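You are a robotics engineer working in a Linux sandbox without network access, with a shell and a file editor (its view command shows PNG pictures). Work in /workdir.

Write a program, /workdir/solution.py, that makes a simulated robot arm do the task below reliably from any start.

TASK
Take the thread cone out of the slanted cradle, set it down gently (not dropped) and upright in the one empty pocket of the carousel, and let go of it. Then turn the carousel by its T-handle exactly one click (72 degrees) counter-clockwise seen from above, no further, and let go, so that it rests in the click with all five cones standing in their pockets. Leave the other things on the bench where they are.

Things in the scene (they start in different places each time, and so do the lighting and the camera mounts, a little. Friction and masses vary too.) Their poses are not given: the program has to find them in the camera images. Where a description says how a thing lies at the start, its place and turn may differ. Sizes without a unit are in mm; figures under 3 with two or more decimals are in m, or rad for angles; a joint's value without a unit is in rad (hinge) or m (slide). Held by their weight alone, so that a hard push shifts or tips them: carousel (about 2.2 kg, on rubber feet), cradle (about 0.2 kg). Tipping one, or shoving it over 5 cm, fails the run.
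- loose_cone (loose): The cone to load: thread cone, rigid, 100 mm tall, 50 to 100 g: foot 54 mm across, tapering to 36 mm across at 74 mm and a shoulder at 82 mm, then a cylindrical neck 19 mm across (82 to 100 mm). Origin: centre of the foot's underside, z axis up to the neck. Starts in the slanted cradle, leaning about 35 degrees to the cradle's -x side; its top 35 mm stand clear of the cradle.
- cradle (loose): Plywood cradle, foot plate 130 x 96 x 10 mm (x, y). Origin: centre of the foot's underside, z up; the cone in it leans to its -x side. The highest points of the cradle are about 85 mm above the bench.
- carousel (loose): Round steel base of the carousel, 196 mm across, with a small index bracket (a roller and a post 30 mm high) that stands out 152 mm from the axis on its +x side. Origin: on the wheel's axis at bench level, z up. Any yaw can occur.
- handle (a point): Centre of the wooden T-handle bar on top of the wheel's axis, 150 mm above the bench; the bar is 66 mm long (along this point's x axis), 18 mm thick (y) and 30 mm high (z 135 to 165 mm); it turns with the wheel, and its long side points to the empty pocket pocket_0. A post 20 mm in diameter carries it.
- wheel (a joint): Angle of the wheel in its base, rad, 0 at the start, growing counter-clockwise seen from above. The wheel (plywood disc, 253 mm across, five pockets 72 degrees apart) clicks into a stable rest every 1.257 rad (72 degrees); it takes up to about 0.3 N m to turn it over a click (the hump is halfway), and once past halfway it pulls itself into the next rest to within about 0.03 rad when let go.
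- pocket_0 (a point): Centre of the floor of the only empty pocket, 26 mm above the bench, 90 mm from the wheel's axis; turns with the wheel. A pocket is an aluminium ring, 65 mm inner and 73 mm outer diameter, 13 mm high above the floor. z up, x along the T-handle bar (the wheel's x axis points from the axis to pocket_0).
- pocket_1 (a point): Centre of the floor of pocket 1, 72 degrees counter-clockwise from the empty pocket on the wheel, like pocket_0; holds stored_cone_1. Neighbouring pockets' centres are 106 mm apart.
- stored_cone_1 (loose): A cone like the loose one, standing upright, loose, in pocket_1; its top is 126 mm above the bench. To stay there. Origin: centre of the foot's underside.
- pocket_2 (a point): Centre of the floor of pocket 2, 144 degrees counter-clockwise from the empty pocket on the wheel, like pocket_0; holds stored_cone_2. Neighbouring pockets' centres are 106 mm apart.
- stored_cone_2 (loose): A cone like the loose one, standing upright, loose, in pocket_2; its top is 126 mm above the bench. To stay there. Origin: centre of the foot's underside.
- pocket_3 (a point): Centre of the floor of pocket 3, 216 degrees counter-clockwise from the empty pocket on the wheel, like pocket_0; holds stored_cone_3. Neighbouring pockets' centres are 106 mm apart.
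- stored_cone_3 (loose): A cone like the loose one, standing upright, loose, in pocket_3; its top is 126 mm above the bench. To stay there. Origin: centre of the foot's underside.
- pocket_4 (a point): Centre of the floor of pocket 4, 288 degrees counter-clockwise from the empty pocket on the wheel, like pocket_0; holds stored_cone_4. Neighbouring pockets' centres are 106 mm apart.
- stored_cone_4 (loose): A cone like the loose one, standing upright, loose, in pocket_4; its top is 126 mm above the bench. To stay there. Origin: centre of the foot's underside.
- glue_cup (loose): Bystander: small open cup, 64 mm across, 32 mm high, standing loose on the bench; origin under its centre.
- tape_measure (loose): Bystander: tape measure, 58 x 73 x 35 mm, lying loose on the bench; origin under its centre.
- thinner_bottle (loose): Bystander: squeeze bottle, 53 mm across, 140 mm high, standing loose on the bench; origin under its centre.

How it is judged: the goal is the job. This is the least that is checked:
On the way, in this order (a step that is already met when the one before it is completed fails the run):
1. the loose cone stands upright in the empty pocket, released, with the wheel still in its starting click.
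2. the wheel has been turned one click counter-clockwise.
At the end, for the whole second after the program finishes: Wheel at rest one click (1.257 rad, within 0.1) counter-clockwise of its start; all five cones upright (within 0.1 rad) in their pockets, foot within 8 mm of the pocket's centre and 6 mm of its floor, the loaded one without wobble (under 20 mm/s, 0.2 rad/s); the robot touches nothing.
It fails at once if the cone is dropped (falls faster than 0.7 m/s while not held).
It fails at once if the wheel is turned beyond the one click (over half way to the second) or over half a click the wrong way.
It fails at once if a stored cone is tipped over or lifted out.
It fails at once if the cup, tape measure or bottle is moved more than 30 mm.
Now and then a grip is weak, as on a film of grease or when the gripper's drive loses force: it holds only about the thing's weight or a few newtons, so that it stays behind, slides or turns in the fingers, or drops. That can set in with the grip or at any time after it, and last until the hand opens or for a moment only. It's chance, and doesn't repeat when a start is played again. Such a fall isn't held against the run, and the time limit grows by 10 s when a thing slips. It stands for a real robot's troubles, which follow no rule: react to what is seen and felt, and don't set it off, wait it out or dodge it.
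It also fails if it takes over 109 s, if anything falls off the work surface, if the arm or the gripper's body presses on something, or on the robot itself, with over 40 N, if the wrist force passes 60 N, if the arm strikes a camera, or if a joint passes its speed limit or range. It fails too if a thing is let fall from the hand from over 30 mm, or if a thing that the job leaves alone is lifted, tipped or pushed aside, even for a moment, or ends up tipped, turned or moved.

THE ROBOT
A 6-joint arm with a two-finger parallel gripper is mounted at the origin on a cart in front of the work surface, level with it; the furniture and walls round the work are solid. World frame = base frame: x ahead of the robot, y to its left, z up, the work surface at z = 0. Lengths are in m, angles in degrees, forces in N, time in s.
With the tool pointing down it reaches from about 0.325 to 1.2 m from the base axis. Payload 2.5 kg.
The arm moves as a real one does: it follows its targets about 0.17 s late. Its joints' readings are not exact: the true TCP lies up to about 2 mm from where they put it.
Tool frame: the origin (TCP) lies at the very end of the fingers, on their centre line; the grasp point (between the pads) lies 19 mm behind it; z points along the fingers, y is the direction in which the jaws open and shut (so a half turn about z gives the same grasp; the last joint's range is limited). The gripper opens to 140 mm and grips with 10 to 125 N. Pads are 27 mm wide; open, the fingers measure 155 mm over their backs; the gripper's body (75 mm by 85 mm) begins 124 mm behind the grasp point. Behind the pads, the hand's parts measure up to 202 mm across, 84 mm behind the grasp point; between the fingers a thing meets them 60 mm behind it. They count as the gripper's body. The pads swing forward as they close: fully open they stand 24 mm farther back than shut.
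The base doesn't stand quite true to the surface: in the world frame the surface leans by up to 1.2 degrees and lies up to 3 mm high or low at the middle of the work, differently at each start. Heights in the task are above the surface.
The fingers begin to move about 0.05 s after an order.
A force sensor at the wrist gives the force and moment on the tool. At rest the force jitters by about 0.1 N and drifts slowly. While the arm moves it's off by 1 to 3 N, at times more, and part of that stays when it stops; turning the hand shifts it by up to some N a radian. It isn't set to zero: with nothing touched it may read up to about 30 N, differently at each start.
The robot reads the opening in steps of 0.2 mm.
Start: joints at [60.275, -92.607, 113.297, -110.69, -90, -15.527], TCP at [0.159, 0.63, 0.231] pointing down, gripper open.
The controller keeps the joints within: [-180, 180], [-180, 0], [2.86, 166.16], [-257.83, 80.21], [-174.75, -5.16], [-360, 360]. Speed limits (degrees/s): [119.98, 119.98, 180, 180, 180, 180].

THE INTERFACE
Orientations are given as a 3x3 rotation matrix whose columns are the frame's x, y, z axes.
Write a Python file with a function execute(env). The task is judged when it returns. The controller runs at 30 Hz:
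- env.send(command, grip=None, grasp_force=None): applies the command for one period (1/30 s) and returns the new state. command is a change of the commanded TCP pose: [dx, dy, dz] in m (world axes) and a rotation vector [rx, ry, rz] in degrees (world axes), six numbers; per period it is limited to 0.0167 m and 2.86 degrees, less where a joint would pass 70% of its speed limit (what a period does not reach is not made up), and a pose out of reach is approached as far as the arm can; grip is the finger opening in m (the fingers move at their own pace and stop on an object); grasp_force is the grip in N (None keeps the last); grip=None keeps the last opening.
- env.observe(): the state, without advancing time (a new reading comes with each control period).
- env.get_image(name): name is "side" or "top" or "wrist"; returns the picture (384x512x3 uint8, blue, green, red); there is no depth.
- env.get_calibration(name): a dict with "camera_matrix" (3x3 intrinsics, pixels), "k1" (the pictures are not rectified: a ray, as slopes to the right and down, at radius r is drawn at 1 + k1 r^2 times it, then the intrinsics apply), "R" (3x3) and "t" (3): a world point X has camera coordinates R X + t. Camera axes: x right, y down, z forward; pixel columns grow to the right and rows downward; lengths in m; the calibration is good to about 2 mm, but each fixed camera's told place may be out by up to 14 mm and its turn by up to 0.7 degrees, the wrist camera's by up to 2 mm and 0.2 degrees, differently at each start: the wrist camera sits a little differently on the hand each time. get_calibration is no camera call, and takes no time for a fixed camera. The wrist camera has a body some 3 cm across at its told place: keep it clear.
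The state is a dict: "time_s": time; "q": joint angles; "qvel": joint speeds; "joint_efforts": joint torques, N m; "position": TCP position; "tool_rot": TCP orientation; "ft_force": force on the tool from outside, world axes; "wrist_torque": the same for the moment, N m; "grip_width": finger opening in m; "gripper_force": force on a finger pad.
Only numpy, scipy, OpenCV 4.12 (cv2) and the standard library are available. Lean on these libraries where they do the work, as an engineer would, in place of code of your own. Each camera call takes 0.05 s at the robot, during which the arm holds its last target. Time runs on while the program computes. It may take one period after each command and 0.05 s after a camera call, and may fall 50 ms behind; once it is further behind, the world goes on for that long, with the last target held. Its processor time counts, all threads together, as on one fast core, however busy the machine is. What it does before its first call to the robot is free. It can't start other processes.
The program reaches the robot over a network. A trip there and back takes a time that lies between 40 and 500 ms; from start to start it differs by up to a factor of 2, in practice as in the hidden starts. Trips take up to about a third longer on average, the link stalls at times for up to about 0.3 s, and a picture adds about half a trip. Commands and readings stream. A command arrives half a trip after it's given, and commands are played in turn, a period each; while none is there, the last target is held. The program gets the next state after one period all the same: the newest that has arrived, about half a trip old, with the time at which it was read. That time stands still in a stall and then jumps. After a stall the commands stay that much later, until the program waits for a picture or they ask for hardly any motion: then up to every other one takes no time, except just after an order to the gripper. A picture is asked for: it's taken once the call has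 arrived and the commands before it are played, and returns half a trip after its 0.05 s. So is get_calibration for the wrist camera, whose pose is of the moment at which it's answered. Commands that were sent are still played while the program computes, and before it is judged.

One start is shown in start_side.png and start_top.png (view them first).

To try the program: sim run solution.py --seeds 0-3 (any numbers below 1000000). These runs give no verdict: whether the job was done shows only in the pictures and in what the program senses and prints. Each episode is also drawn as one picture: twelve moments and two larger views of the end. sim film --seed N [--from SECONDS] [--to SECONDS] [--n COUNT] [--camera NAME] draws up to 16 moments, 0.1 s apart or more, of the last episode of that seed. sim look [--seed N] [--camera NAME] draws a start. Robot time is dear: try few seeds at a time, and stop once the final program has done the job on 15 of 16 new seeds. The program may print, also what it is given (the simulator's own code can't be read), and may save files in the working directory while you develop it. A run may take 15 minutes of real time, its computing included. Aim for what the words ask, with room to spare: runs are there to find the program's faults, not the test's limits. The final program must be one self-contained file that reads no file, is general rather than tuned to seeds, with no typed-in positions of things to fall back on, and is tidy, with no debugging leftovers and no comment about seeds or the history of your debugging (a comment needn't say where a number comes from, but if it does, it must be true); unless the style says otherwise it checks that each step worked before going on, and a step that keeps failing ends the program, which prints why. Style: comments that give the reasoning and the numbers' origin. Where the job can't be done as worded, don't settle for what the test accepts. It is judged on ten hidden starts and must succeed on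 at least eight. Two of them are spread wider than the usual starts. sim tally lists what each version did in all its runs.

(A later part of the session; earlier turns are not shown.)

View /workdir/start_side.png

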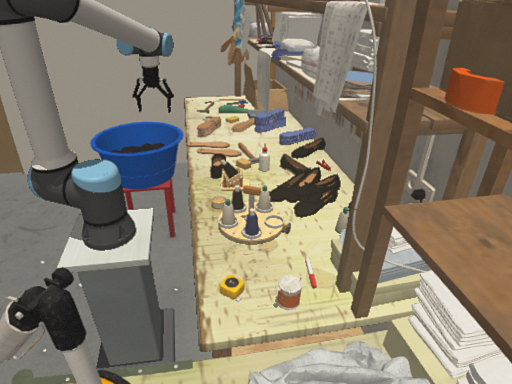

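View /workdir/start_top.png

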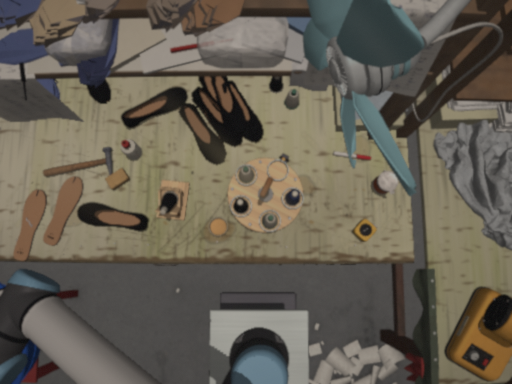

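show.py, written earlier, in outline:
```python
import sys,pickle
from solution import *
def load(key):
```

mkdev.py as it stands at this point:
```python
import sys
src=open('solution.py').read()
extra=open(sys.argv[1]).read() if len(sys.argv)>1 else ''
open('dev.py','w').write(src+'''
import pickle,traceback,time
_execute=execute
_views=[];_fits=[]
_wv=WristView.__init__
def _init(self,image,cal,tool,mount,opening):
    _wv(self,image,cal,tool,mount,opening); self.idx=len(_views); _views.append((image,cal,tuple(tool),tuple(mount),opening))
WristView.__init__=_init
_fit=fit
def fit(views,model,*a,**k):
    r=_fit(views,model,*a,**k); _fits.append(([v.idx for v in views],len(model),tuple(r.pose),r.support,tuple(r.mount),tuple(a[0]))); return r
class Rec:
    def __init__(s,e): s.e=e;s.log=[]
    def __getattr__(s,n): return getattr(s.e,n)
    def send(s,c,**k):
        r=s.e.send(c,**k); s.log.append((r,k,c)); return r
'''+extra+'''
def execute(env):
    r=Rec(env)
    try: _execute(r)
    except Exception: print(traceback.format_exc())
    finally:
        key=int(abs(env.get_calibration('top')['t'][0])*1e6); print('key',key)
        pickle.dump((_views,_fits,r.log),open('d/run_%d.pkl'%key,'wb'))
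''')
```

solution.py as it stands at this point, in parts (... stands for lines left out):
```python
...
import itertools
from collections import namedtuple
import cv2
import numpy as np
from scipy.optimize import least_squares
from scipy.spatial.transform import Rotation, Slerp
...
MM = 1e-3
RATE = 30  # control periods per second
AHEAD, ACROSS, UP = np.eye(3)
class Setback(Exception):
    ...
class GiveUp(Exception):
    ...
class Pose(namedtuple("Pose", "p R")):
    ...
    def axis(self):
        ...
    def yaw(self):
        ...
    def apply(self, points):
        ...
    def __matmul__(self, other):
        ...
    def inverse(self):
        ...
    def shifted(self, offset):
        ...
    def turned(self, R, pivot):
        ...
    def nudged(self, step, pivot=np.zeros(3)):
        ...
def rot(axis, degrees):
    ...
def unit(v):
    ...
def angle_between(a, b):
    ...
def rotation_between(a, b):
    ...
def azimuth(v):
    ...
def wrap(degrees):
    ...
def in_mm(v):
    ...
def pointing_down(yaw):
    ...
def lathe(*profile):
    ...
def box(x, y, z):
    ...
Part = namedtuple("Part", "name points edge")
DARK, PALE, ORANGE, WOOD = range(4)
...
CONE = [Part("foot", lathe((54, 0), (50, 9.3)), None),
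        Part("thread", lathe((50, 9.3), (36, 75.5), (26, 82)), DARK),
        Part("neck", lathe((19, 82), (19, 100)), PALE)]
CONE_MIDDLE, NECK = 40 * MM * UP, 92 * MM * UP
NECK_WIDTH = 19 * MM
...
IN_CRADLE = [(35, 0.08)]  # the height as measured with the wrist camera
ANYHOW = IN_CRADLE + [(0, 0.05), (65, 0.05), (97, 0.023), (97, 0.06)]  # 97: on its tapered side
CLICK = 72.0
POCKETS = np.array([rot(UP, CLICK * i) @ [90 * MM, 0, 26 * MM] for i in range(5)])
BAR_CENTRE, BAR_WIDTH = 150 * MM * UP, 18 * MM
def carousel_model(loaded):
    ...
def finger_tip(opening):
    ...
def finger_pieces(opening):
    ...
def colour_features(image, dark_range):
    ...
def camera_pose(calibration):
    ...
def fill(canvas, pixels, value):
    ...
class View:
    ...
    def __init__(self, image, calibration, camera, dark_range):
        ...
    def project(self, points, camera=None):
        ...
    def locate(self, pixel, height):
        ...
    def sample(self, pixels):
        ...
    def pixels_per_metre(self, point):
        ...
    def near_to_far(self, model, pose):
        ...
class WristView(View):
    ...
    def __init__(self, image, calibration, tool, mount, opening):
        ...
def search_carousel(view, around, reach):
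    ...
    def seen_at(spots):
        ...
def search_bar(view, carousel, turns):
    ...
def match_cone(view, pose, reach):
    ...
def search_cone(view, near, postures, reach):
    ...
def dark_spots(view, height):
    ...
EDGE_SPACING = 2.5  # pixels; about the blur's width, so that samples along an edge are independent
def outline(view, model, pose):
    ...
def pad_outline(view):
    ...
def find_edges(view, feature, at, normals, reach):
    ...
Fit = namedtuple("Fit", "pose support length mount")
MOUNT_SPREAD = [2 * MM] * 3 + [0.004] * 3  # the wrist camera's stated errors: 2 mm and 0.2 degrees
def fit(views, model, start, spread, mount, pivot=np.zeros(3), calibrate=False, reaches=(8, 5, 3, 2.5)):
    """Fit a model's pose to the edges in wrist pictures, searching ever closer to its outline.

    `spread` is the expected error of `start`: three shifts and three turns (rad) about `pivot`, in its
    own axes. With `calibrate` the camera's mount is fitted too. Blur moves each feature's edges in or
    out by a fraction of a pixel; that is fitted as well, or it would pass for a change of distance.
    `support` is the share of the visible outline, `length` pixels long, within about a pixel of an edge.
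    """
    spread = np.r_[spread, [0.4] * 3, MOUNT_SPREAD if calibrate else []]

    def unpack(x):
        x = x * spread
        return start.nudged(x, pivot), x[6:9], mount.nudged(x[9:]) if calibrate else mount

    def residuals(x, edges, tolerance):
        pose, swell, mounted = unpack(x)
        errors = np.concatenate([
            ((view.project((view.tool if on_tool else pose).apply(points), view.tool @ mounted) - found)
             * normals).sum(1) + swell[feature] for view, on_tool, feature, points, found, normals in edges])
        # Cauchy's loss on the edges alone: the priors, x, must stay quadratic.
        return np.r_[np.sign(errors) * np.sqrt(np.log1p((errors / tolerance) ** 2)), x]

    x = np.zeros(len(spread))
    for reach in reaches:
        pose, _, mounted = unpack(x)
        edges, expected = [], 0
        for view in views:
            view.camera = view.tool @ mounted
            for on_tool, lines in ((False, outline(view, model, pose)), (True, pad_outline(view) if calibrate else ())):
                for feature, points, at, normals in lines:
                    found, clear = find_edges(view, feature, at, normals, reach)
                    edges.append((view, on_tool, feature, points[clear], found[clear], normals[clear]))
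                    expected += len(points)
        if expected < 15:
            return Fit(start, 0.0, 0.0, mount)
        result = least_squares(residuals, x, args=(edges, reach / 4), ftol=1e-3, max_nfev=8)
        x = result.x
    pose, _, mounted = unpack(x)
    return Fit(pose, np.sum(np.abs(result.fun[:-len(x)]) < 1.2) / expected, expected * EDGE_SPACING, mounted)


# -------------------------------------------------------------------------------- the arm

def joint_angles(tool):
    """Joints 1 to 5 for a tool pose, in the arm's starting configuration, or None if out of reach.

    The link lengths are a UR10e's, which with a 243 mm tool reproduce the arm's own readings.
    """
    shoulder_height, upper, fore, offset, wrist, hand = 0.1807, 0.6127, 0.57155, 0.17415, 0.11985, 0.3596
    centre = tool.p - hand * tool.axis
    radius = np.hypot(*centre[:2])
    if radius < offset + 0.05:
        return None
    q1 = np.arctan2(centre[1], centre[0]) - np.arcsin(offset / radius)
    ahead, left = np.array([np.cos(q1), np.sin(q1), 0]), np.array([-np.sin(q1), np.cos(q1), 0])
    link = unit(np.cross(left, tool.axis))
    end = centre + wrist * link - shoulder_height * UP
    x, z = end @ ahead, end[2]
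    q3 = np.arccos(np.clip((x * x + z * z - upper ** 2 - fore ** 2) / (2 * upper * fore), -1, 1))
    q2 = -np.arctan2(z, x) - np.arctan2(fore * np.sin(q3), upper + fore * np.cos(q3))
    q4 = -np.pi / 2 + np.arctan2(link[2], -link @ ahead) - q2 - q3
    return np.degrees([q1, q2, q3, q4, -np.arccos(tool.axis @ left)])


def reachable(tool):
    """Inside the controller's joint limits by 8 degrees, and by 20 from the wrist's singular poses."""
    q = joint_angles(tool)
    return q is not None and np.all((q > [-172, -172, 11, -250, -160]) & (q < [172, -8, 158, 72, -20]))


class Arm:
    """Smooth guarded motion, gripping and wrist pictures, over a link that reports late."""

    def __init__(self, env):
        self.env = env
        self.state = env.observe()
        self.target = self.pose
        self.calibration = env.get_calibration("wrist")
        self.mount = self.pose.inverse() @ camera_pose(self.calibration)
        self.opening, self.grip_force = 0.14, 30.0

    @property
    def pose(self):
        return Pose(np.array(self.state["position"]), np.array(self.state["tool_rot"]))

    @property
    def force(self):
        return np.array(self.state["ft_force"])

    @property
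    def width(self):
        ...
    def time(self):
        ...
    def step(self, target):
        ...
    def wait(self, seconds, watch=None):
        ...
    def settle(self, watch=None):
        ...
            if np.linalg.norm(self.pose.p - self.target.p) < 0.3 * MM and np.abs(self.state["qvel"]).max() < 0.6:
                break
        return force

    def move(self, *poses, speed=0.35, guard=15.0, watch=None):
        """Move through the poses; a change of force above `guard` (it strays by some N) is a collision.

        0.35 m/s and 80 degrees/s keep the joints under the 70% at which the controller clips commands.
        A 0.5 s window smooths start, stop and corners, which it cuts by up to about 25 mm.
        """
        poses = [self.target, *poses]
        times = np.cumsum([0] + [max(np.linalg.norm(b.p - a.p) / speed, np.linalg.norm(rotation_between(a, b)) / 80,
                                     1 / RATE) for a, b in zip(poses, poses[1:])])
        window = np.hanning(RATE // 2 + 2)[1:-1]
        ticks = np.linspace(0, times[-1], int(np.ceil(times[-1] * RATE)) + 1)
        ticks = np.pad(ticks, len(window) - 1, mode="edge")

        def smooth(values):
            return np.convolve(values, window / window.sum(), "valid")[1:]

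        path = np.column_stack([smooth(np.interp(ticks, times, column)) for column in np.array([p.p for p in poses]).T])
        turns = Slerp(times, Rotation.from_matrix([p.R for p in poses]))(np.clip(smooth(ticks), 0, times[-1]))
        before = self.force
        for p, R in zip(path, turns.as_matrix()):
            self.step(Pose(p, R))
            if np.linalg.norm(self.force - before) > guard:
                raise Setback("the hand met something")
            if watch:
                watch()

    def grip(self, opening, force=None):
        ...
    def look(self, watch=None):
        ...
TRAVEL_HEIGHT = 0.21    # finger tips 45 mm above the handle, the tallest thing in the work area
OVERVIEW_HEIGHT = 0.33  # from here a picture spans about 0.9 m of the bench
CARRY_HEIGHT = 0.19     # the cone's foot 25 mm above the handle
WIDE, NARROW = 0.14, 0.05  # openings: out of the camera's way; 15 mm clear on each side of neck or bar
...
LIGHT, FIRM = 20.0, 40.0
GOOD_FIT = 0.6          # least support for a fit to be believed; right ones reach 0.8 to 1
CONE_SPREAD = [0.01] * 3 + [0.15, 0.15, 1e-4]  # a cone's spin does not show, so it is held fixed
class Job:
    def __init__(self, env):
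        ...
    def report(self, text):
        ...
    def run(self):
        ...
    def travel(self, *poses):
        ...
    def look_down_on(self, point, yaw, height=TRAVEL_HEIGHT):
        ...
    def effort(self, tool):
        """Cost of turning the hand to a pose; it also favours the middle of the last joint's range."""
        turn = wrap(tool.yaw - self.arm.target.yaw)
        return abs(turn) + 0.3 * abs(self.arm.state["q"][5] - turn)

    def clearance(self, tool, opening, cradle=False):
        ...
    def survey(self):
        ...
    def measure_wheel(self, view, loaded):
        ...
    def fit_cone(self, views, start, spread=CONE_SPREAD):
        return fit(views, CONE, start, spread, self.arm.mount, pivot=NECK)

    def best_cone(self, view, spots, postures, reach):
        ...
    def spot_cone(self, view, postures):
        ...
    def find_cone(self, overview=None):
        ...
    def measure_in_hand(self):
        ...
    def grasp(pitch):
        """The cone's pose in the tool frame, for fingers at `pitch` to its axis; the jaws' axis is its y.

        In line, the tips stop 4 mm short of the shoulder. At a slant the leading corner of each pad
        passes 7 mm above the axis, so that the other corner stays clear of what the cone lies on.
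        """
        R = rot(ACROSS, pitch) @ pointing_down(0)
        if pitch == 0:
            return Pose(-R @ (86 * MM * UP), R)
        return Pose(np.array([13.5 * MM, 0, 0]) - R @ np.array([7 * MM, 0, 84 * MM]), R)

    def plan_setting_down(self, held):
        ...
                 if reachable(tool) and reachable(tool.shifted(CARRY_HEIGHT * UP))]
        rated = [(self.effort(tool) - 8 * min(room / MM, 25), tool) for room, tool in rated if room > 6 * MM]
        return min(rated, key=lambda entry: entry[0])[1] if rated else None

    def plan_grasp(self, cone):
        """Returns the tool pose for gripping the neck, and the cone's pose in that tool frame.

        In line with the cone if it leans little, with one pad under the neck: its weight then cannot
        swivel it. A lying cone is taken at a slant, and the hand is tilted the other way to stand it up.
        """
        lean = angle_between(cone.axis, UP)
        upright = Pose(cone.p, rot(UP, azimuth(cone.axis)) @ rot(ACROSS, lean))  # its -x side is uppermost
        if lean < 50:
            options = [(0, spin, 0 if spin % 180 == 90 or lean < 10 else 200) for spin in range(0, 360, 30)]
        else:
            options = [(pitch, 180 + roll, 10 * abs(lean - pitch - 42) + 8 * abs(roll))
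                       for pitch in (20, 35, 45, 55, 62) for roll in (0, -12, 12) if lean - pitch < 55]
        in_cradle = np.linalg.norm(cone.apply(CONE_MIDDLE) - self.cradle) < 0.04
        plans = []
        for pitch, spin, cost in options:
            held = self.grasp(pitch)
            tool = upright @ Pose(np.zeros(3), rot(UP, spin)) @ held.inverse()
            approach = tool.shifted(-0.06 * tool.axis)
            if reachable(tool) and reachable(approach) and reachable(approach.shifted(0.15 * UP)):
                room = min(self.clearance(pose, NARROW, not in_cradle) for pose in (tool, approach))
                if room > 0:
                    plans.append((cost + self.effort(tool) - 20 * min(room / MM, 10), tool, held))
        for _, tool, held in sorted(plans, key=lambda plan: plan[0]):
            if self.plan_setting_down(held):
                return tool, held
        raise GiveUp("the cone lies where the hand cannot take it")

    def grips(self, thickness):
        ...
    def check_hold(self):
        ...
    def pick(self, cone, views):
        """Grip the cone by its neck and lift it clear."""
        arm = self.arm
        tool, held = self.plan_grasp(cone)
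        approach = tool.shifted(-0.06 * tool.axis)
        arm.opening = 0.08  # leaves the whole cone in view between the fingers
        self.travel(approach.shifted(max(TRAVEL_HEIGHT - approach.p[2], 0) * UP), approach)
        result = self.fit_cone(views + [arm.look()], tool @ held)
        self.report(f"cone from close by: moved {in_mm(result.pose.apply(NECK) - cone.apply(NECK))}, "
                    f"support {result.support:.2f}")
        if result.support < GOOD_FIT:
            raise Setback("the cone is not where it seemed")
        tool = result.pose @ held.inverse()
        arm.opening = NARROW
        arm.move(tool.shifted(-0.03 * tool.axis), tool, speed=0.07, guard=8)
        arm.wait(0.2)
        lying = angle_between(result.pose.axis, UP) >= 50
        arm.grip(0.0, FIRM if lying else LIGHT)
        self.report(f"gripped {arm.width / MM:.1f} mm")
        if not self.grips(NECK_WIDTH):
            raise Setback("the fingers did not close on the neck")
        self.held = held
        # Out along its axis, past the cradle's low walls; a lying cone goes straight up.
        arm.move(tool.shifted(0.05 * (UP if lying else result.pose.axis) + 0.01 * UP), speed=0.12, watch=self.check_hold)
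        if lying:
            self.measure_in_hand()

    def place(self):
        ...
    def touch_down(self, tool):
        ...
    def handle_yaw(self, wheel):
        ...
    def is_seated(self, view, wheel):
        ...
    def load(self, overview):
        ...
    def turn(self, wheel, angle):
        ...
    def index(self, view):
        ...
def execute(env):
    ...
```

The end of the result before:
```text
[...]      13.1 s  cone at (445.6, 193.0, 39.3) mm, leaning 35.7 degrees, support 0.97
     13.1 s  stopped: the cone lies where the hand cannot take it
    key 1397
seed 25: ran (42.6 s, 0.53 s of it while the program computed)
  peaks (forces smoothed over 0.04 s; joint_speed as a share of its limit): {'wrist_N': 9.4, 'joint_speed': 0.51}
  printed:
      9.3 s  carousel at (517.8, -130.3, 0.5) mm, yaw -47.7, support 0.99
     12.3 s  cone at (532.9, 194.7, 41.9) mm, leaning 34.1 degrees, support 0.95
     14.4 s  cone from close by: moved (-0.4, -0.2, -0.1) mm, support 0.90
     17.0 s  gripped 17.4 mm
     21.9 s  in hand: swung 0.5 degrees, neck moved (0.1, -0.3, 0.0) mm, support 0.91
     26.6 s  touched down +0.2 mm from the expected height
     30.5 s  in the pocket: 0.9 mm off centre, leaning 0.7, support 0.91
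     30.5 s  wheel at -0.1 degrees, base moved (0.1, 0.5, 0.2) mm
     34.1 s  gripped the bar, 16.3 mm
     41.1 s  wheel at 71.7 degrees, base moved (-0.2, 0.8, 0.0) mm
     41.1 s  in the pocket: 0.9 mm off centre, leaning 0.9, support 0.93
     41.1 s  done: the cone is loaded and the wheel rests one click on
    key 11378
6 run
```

```bash
cd /workdir; cat > t9.py <<'E'
from show import *
V,F,L=load(1397);c=Pose(*F[-1][2]);print(c.p,c.axis)
for back,up in ((0,0),(.06,0),(.06,.15)):
    p=c.apply((.086+back)*UP)+up*UP;t=Pose(p,c.R@pointing_down(0));w=p+.36*c.axis;print(w,np.hypot(*w[:2]),joint_angles(t))
V,F,L=load(43538);m=Pose(*F[1][4])
for f in F:
    if f[1]==3: print(f[0],round(f[3],2),Pose(*f[2]).apply(NECK)*1e3)
c=Pose(*[f for f in F if f[0]==[0,3,4]][0][2])
for vs in ([0,3],[0,4],[3,4]):
    r=fit([V[i][0] for i in vs],CONE,c,CONE_SPREAD,m,pivot=NECK);print(vs,r.support,r.pose.apply(NECK)*1e3)
E
python3 t9.py; python3 show.py 43538
```

View /workdir/d/m.png

```text
[0.446 0.193 0.039] [-0.581  0.042  0.813]
[0.186 0.212 0.402] 0.2820720373823442 [  10.505 -119.671  161.346 -166.436  -98.474]
[0.151 0.214 0.45 ] 0.262403280219888 [  13.138 -133.065  158.55  -149.894  -99.969]
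[0.151 0.214 0.6  ] 0.262403280219888 [  13.138 -140.491  144.313 -128.231  -99.969]
[0] 0.99 [588.138 325.589 121.446]
[0] 0.35 [420.18  339.342 120.17 ]
[0] 0.24 [629.054 175.262 123.915]
[0] 0.42 [745.895  -7.971 124.12 ]
[0] 0.53 [ 402.076 -306.724  120.611]
[3] 0.87 [586.739 328.698 119.15 ]
[0, 3] 0.84 [587.499 328.037 118.348]
[0, 3, 4] 0.75 [586.135 328.346 117.036]
[5] 1.0 [485.685 -19.842 147.104]
[6] 0.92 [487.345 -21.216 117.197]
[7] 0.93 [ 460.179 -120.615  117.319]
[0, 3] 0.8390804597701149 [587.537 328.033 118.333]
[0, 4] 0.7283236994219653 [586.517 327.679 116.085]
[3, 4] 0.8663101604278075 [586.075 328.309 116.749]
```

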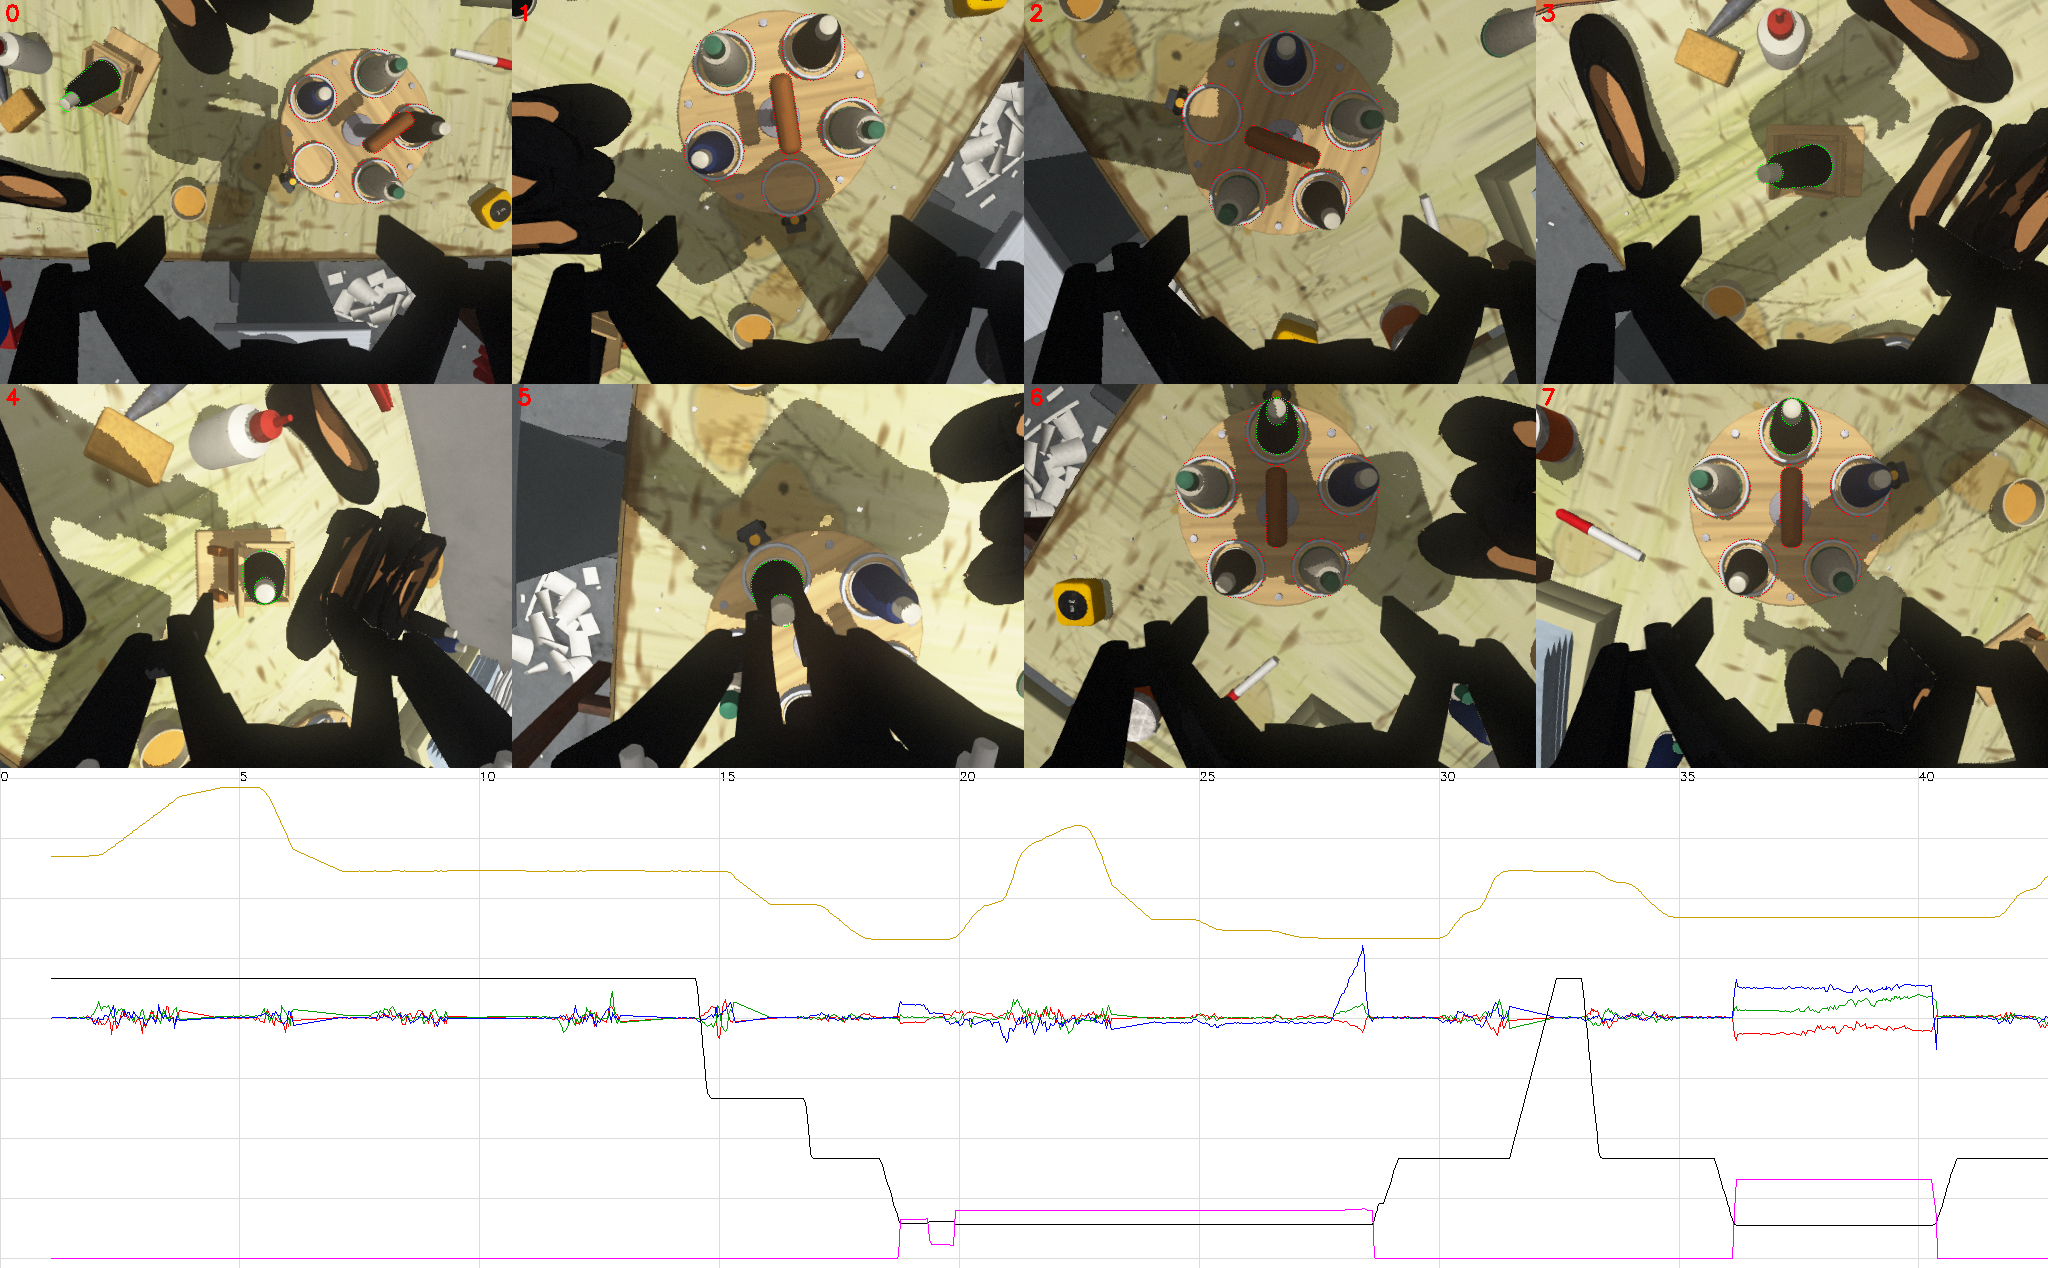

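```bash
cd /workdir; python3 - <<'E'
s=open('solution.py').read()
def rep(a,b):
    global s
    assert s.count(a)==1,(s.count(a),a); s=s.replace(a,b)
def block(start,end,new):
    global s
    i=s.index(start);j=s.index(end,i); s=s[:i]+new+s[j:]
rep('"""Joints 1 to 5 for a tool pose, in the arm\'s starting configuration, or None if out of reach.','"""The joints for a tool pose, in the arm\'s starting configuration. Poses out of reach give angles out of range.')
rep("""    radius = np.hypot(*centre[:2])
    if radius < offset + 0.05:
        return None
    q1 = np.arctan2(centre[1], centre[0]) - np.arcsin(offset / radius)
""","""    q1 = np.arctan2(centre[1], centre[0]) - np.arcsin(min(offset / np.hypot(*centre[:2]), 1))
""")
rep("    return np.degrees([q1, q2, q3, q4, -np.arccos(tool.axis @ left)])","    q6 = np.arctan2(tool.R[:, 1] @ link, -tool.R[:, 0] @ link)\n    return np.degrees([q1, q2, q3, q4, -np.arccos(tool.axis @ left), q6])")
rep("Poses out of reach give angles out of range.","")
rep("starting configuration. \n","starting configuration.\n")
block("def reachable","class Arm",'''def reachable(tool):
    """Inside the controller's joint limits by 8 degrees, and away from the wrist's and shoulder's singular poses."""
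    q = joint_angles(tool)[:5]
    wrist_radius = np.hypot(*(tool.p - 0.36 * tool.axis)[:2])
    return wrist_radius > 0.23 and np.all((q > [-172, -172, 11, -250, -160]) & (q < [172, -8, 158, 72, -20]))


def smooth_path(poses, times):
    """One pose per period through the timed poses. A 0.5 s window smooths start, stop and corners."""
    window = np.hanning(RATE // 2 + 2)[1:-1]
    ticks = np.pad(np.linspace(0, times[-1], int(np.ceil(times[-1] * RATE)) + 1), len(window) - 1, mode="edge")

    def smooth(values):
        return np.convolve(values, window / window.sum(), "valid")[1:]

    points = np.column_stack([smooth(np.interp(ticks, times, column)) for column in np.array([p.p for p in poses]).T])
    turns = Slerp(times, Rotation.from_matrix([p.R for p in poses]))(np.clip(smooth(ticks), 0, times[-1]))
    return [Pose(p, R) for p, R in zip(points, turns.as_matrix())]


''')
block('        0.35 m/s and 80 degrees/s keep','            if np.linalg.norm(self.force - before)','''        Clipped commands are not made up, so the pace stays under the controller's limits: 0.5 m/s,
        86 degrees/s, and 70% of each joint's speed (60% is used).
        """
        poses = [self.target, *poses]
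        times = np.cumsum([0] + [max(np.linalg.norm(b.p - a.p) / speed, np.linalg.norm(rotation_between(a, b)) / 80,
                                     1 / RATE) for a, b in zip(poses, poses[1:])])
        rates = RATE * np.abs(wrap(np.diff([joint_angles(pose) for pose in smooth_path(poses, times)], axis=0)))
        stretch = np.clip((rates / (0.6 * JOINT_SPEEDS)).max(), 1, 4)
        before = self.force
        for pose in smooth_path(poses, times * stretch):
            self.step(pose)
''')
rep("def joint_angles","JOINT_SPEEDS = np.array([120, 120, 180, 180, 180, 180])\n\n\ndef joint_angles")
rep("""        turn = wrap(tool.yaw - self.arm.target.yaw)
        return abs(turn) + 0.3 * abs(self.arm.state["q"][5] - turn)""","""        now = self.arm.state["q"][5]
        turn = wrap(joint_angles(tool)[5] - now)
        return abs(turn) + 0.3 * abs(now + turn)""")
rep("""        return fit(views, CONE, start, spread, self.arm.mount, pivot=NECK)""","""        # The arm's own errors make pictures from different poses disagree by a pixel or two.
        reaches = (8, 5, 4) if len(views) > 1 else (8, 5, 3, 2.5)
        return fit(views, CONE, start, spread, self.arm.mount, pivot=NECK, reaches=reaches)""")
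rep("`length` pixels long, within about a pixel of an edge.","`length` pixels long, that ends up on an edge:\n    within about half the last reach.")
rep("np.array([7 * MM, 0, 84 * MM])","np.array([7 * MM, 0, 85 * MM])")
rep("""        In line with the cone if it leans little, with one pad under the neck: its weight then cannot
        swivel it. A lying cone is taken at a slant, and the hand is tilted the other way to stand it up.""",
"""        Best is in line with the cone, with one pad under the neck: its weight then cannot swivel it.
        A cone that lies, or leans where the arm cannot follow, is taken at a slant, and the hand is
        tilted the other way to stand it up. Costs are weighed in degrees of turning the hand.""")
rep("""            options = [(0, spin, 0 if spin % 180 == 90 or lean < 10 else 200) for spin in range(0, 360, 30)]""",
"""            options = [(pitch, spin, 15 * pitch + 6 * lean * abs(np.cos(np.radians(spin))))
                       for pitch in (0, 15, 25, 35) for spin in range(0, 360, 30)]""")
rep("arm.grip(0.0, FIRM if lying else LIGHT)","arm.grip(0.0, FIRM if angle_between(held.axis, -UP) > 1 else LIGHT)")
open('solution.py','w').write(s)
E
cat > t10.py <<'E'
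from show import *
V,F,L=load(43538)
print(max(np.abs(wrap(joint_angles(Pose(l[0]['position'],l[0]['tool_rot']))-l[0]['q'])).max() for l in L))
class A: pass
j=Job.__new__(Job);j.arm=A();j.arm.mount=Pose(*F[1][4]);j.arm.state={'q':[0,0,0,0,0,-40]}
rng=np.random.default_rng(0);import time,collections
for lying in (0,1):
  cnt=collections.Counter();t=time.time()
  for i in range(150):
    j.carousel=Pose(np.array([rng.uniform(.47,.6),rng.uniform(-.16,.02),0]),rot(UP,rng.uniform(0,360)))
    while 1:
        c=Pose(np.array([rng.uniform(.38,.68),rng.uniform(.1,.4),.027 if lying else .043]),rot(UP,rng.uniform(0,360) if lying else rng.uniform(70,220))@rot(ACROSS,97 if lying else 35))
        if np.linalg.norm(c.apply(CONE_MIDDLE)-j.carousel.p)>.21: break
    j.cradle=np.array([.55,.6,.08]) if lying else c.apply(CONE_MIDDLE)
    try: tool,held=j.plan_grasp(c);cnt[round(angle_between(held.axis,-UP))]+=1
    except GiveUp: cnt['no']+=1;print(lying,c.p,round(azimuth(c.axis)),j.carousel.p,round(j.carousel.yaw))
  print(cnt,(time.time()-t)/150)
E
python3 t10.py
cat > inj.py <<'E'
_DELAY={34069:45,35246:62,39308:20,20300:55}
_send=Rec.send
def _s(s,c,**k):
    if not hasattr(s,'n'): s.n=0;s.d=_DELAY.get(int(abs(s.e.get_calibration('top')['t'][0])*1e6),10**6)
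    if s.n or (s.log and s.log[-1][0]['gripper_force']>10): s.n+=1
    if s.d<s.n<s.d+8: k['grip']=0.024
    return _send(s,c,**k)
Rec.send=_s
E
python3 mkdev.py inj.py; sim run dev.py --seeds 0,1,2,20
```

```text
0.06628943227528339
Counter({0: 138, 15: 11, 25: 1}) 0.12632193724314372
1 [0.573 0.203 0.027] -158 [ 0.48  -0.037  0.   ] -72
1 [0.529 0.231 0.027] -143 [ 0.519 -0.158  0.   ] -62
1 [0.421 0.134 0.027] -172 [ 0.579 -0.085  0.   ] 141
1 [0.385 0.149 0.027] -166 [ 0.541 -0.093  0.   ] -142
1 [0.558 0.132 0.027] -147 [ 0.572 -0.159  0.   ] -138
1 [0.491 0.249 0.027] -72 [ 0.53 -0.02  0.  ] -106
1 [0.617 0.241 0.027] -161 [ 0.576 -0.145  0.   ] -49
1 [0.416 0.213 0.027] -177 [ 0.491 -0.067  0.   ] -15
1 [0.396 0.372 0.027] -152 [ 0.57  -0.001  0.   ] 109
1 [0.52  0.209 0.027] -171 [ 0.515 -0.158  0.   ] 111
1 [0.405 0.282 0.027] -118 [0.474 0.011 0.   ] 76
1 [0.431 0.171 0.027] -139 [ 0.543 -0.022  0.   ] 171
1 [0.417 0.212 0.027] -126 [ 0.493 -0.1    0.   ] -71
1 [0.464 0.264 0.027] -72 [0.519 0.018 0.   ] -124
1 [0.381 0.329 0.027] -134 [ 0.489 -0.013  0.   ] -117
1 [0.451 0.136 0.027] -79 [ 0.559 -0.11   0.   ] -57
Counter({55: 122, 'no': 16, 62: 12}) 0.03459873676300049
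seed 0: stopped at 32.27 s: the arm or the gripper's body pressed on something with over 40 N (arm wrist2 on shelf_unit_c2) (32.27 s, 2.29 s of it while the program computed)
  peaks (forces smoothed over 0.04 s; joint_speed as a share of its limit): {'wrist_N': 5.62, 'joint_speed': 0.59}
  printed:
     10.3 s  carousel at (536.8, -100.4, 0.2) mm, yaw -174.2, support 0.98
     13.8 s  cone at (529.8, 274.8, 48.9) mm, leaning 34.7 degrees, support 0.99
     16.3 s  cone from close by: moved (-0.4, -0.1, -0.7) mm, support 0.96
     19.1 s  gripped 17.4 mm
     21.3 s  the cone slipped out of the fingers
     29.6 s  cone at (494.1, 272.9, 62.0) mm, leaning 56.2 degrees, support 0.93
seed 1: ran (67.06 s, 2.88 s of it while the program computed)
  peaks (forces smoothed over 0.04 s; joint_speed as a share of its limit): {'wrist_N': 13.13, 'joint_speed': 0.6}
  printed:
     10.1 s  carousel at (531.7, -25.3, -0.3) mm, yaw 161.3, support 0.97
     13.5 s  cone at (536.6, 308.5, 42.5) mm, leaning 34.0 degrees, support 0.96
     16.0 s  cone from close by: moved (-0.5, 0.0, -0.1) mm, support 0.96
     18.8 s  gripped 17.4 mm
     21.6 s  the cone slipped out of the fingers
     29.8 s  cone at (454.6, 152.9, 30.6) mm, leaning 98.9 degrees, support 0.98
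     33.2 s  cone from close by: moved (-0.5, -1.6, -2.3) mm, support 0.95
     36.2 s  gripped 14.2 mm
     38.4 s  in hand: swung 5.6 degrees, neck moved (0.1, 0.2, -0.2) mm, support 0.97
     43.7 s  in hand: swung 1.1 degrees, neck moved (0.5, -0.8, -1.3) mm, support 0.76
     48.4 s  touched down +1.6 mm from the expected height
     54.2 s  in the pocket: 3.3 mm off centre, leaning 0.8, support 0.96
     54.2 s  wheel at 0.5 degrees, base moved (0.2, 0.1, 0.3) mm
     58.1 s  gripped the bar, 16.3 mm
     65.4 s  wheel at 71.8 degrees, base moved (0.1, -0.1, 0.3) mm
     65.4 s  in the pocket: 4.1 mm off centre, leaning 0.5, support 0.98
     65.4 s  done: the cone is loaded and the wheel rests one click on
    key 35246
seed 2: ran (60.94 s, 2.59 s of it while the program computed)
  peaks (forces smoothed over 0.04 s; joint_speed as a share of its limit): {'wrist_N': 13.24, 'joint_speed': 0.58}
  printed:
     10.1 s  carousel at (521.7, -97.2, -3.1) mm, yaw -147.0, support 0.99
     13.3 s  cone at (484.9, 184.9, 42.3) mm, leaning 33.8 degrees, support 0.98
     15.8 s  cone from close by: moved (-0.2, 0.1, 2.9) mm, support 0.94
     18.6 s  gripped 17.4 mm
     20.1 s  the cone slipped out of the fingers
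     28.2 s  cone at (485.0, 185.1, 40.6) mm, leaning 34.1 degrees, support 0.95
     31.1 s  cone from close by: moved (-0.2, -0.4, 4.3) mm, support 0.94
     33.8 s  gripped 17.4 mm
     39.0 s  in hand: swung 0.6 degrees, neck moved (-0.6, 0.1, -0.0) mm, support 0.89
     43.8 s  touched down +0.4 mm from the expected height
     48.1 s  in the pocket: 1.0 mm off centre, leaning 0.9, support 0.95
     48.1 s  wheel at 0.2 degrees, base moved (0.3, 0.0, 0.3) mm
     52.0 s  gripped the bar, 16.3 mm
     59.3 s  wheel at 71.8 degrees, base moved (0.2, -0.3, 0.3) mm
     59.3 s  in the pocket: 0.6 mm off centre, leaning 0.9, support 0.98
     59.3 s  done: the cone is loaded and the wheel rests one click on
    key 39308
seed 20: stopped at 22.71 s: the arm or the gripper's body pressed on something with over 40 N (arm wrist2 on shelf_unit_c2) (22.71 s, 0.67 s of it while the program computed)
  peaks (forces smoothed over 0.04 s; joint_speed as a share of its limit): {'wrist_N': 2.85, 'joint_speed': 0.5}
  printed:
     10.2 s  carousel at (522.4, -79.3, 1.1) mm, yaw 7.9, support 0.98
     13.3 s  cone at (445.8, 192.9, 39.3) mm, leaning 35.7 degrees, support 0.99
     15.8 s  cone from close by: moved (-0.4, -0.2, 0.9) mm, support 0.96
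     18.6 s  gripped 16.0 mm
seed 0 drawn, picture: /workdir/pics/film_18_0.png
seed 1 drawn, picture: /workdir/pics/film_18_1.png
seed 2 drawn, picture: /workdir/pics/film_18_2.png
seed 20 drawn, picture: /workdir/pics/film_18_20.png
4 run
```

View /workdir/pics/film_18_0.png

View /workdir/pics/film_18_20.png

```bash
cd /workdir; ls -lt d/*.pkl | head -5; python3 -c "
import cv2,numpy as np
a=cv2.imread('start_side.png');b=cv2.imread('start_top.png')
A=pickle=None
import pickle
o=pickle.load(open('d/ex_34069.pkl','rb'))[0]
cv2.imwrite('d/m.png',np.hstack([cv2.resize(x[1],None,fx=2,fy=2,interpolation=cv2.INTER_CUBIC) for x in o[:2]]))"
```

View /workdir/d/m.png

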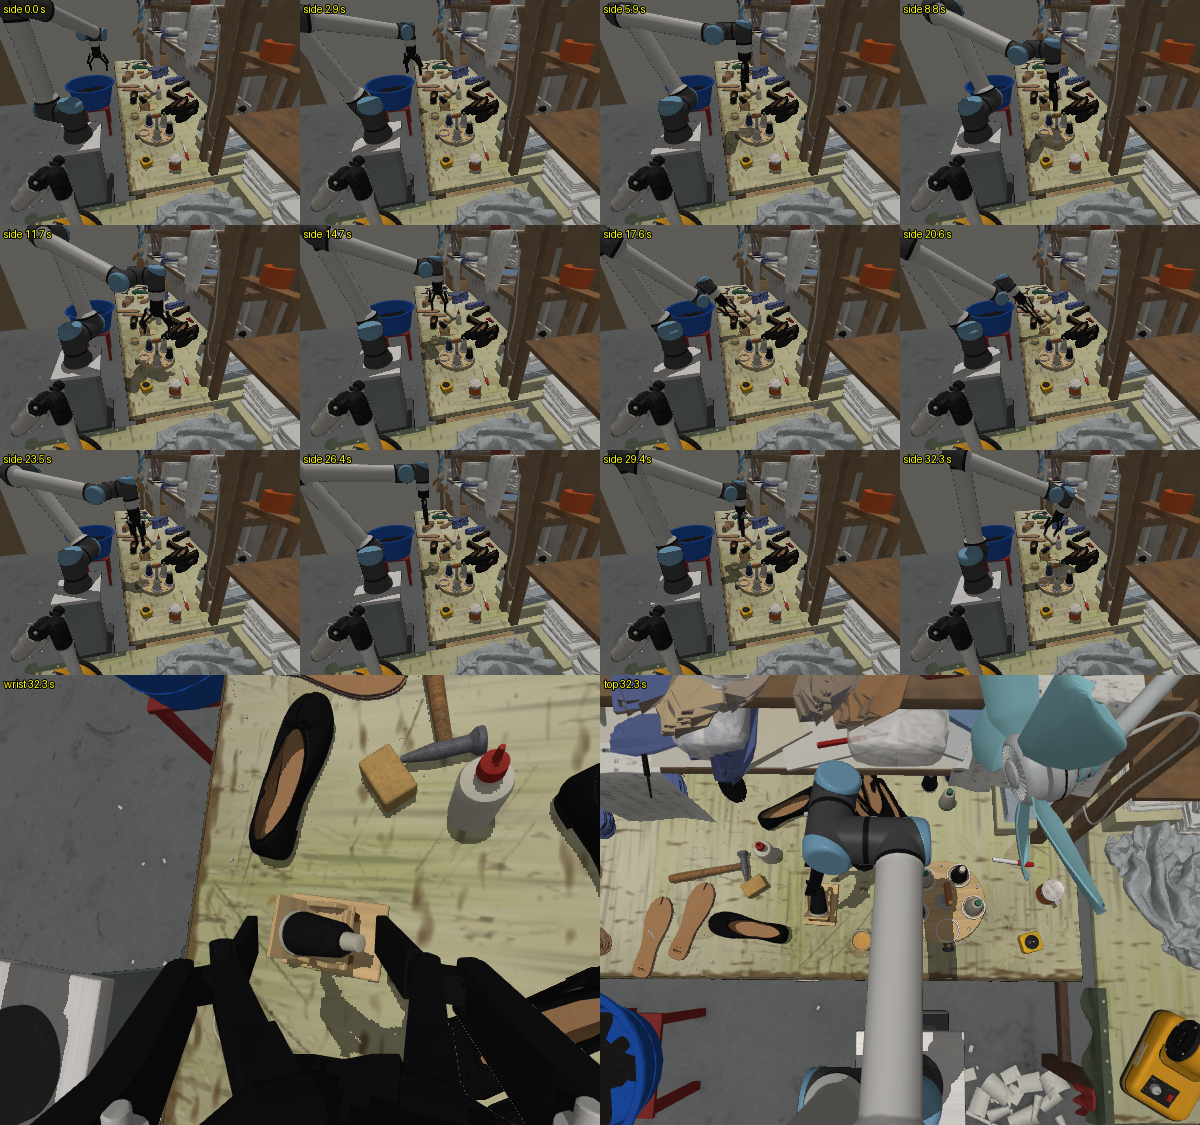

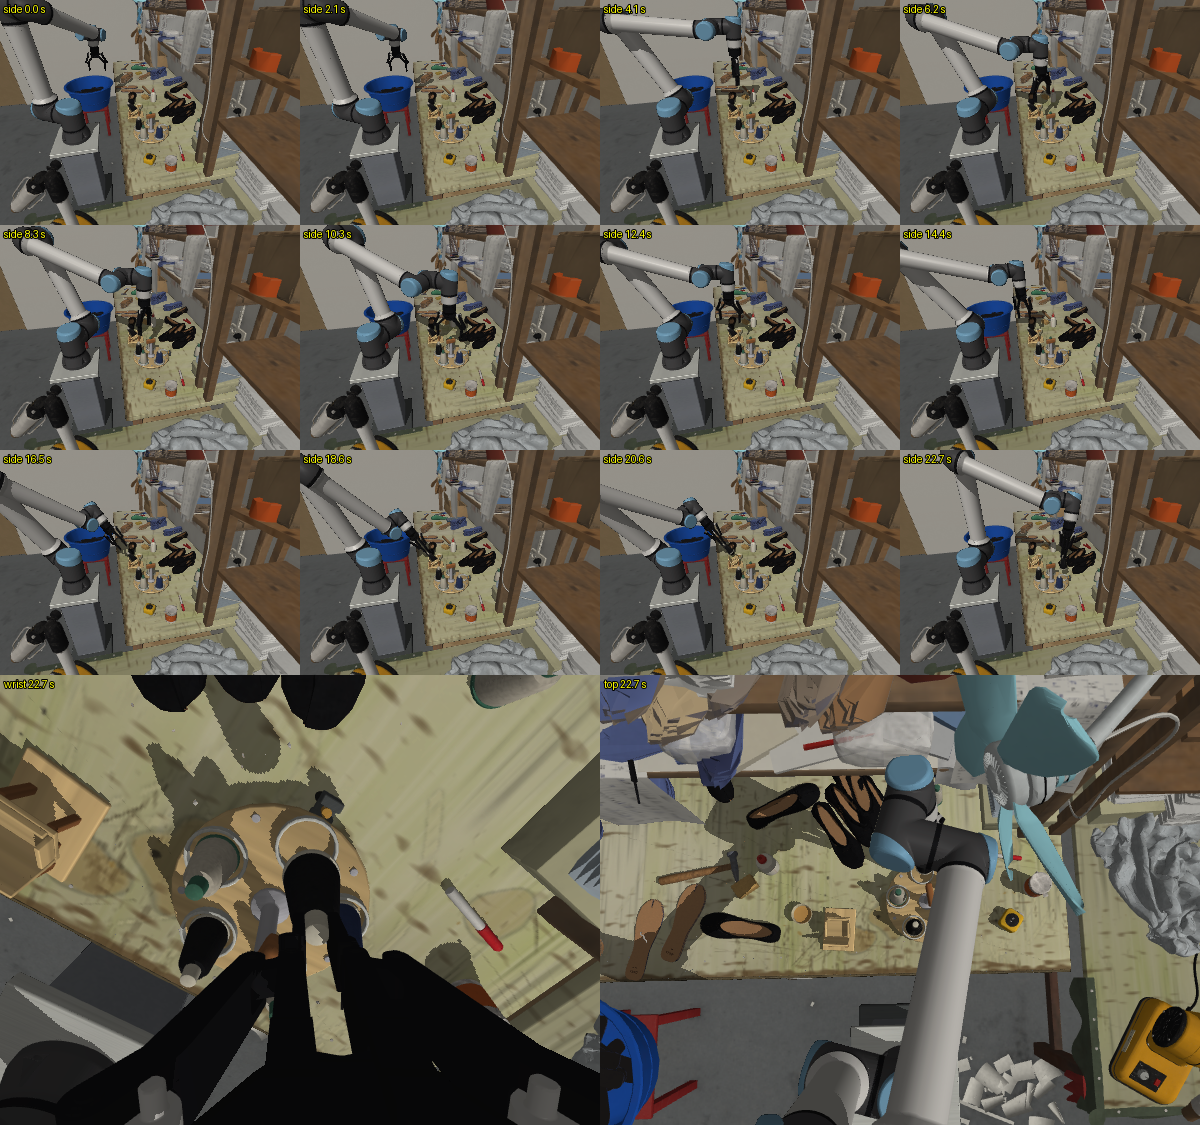

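```text
-rw-r--r-- 1 agent agent 8148249 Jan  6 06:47 d/run_35246.pkl
-rw-r--r-- 1 agent agent 7464339 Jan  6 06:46 d/run_39308.pkl
-rw-r--r-- 1 agent agent 5447373 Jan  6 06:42 d/run_11378.pkl
-rw-r--r-- 1 agent agent 2537223 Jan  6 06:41 d/run_1397.pkl
-rw-r--r-- 1 agent agent 5442542 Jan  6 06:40 d/run_32906.pkl
```

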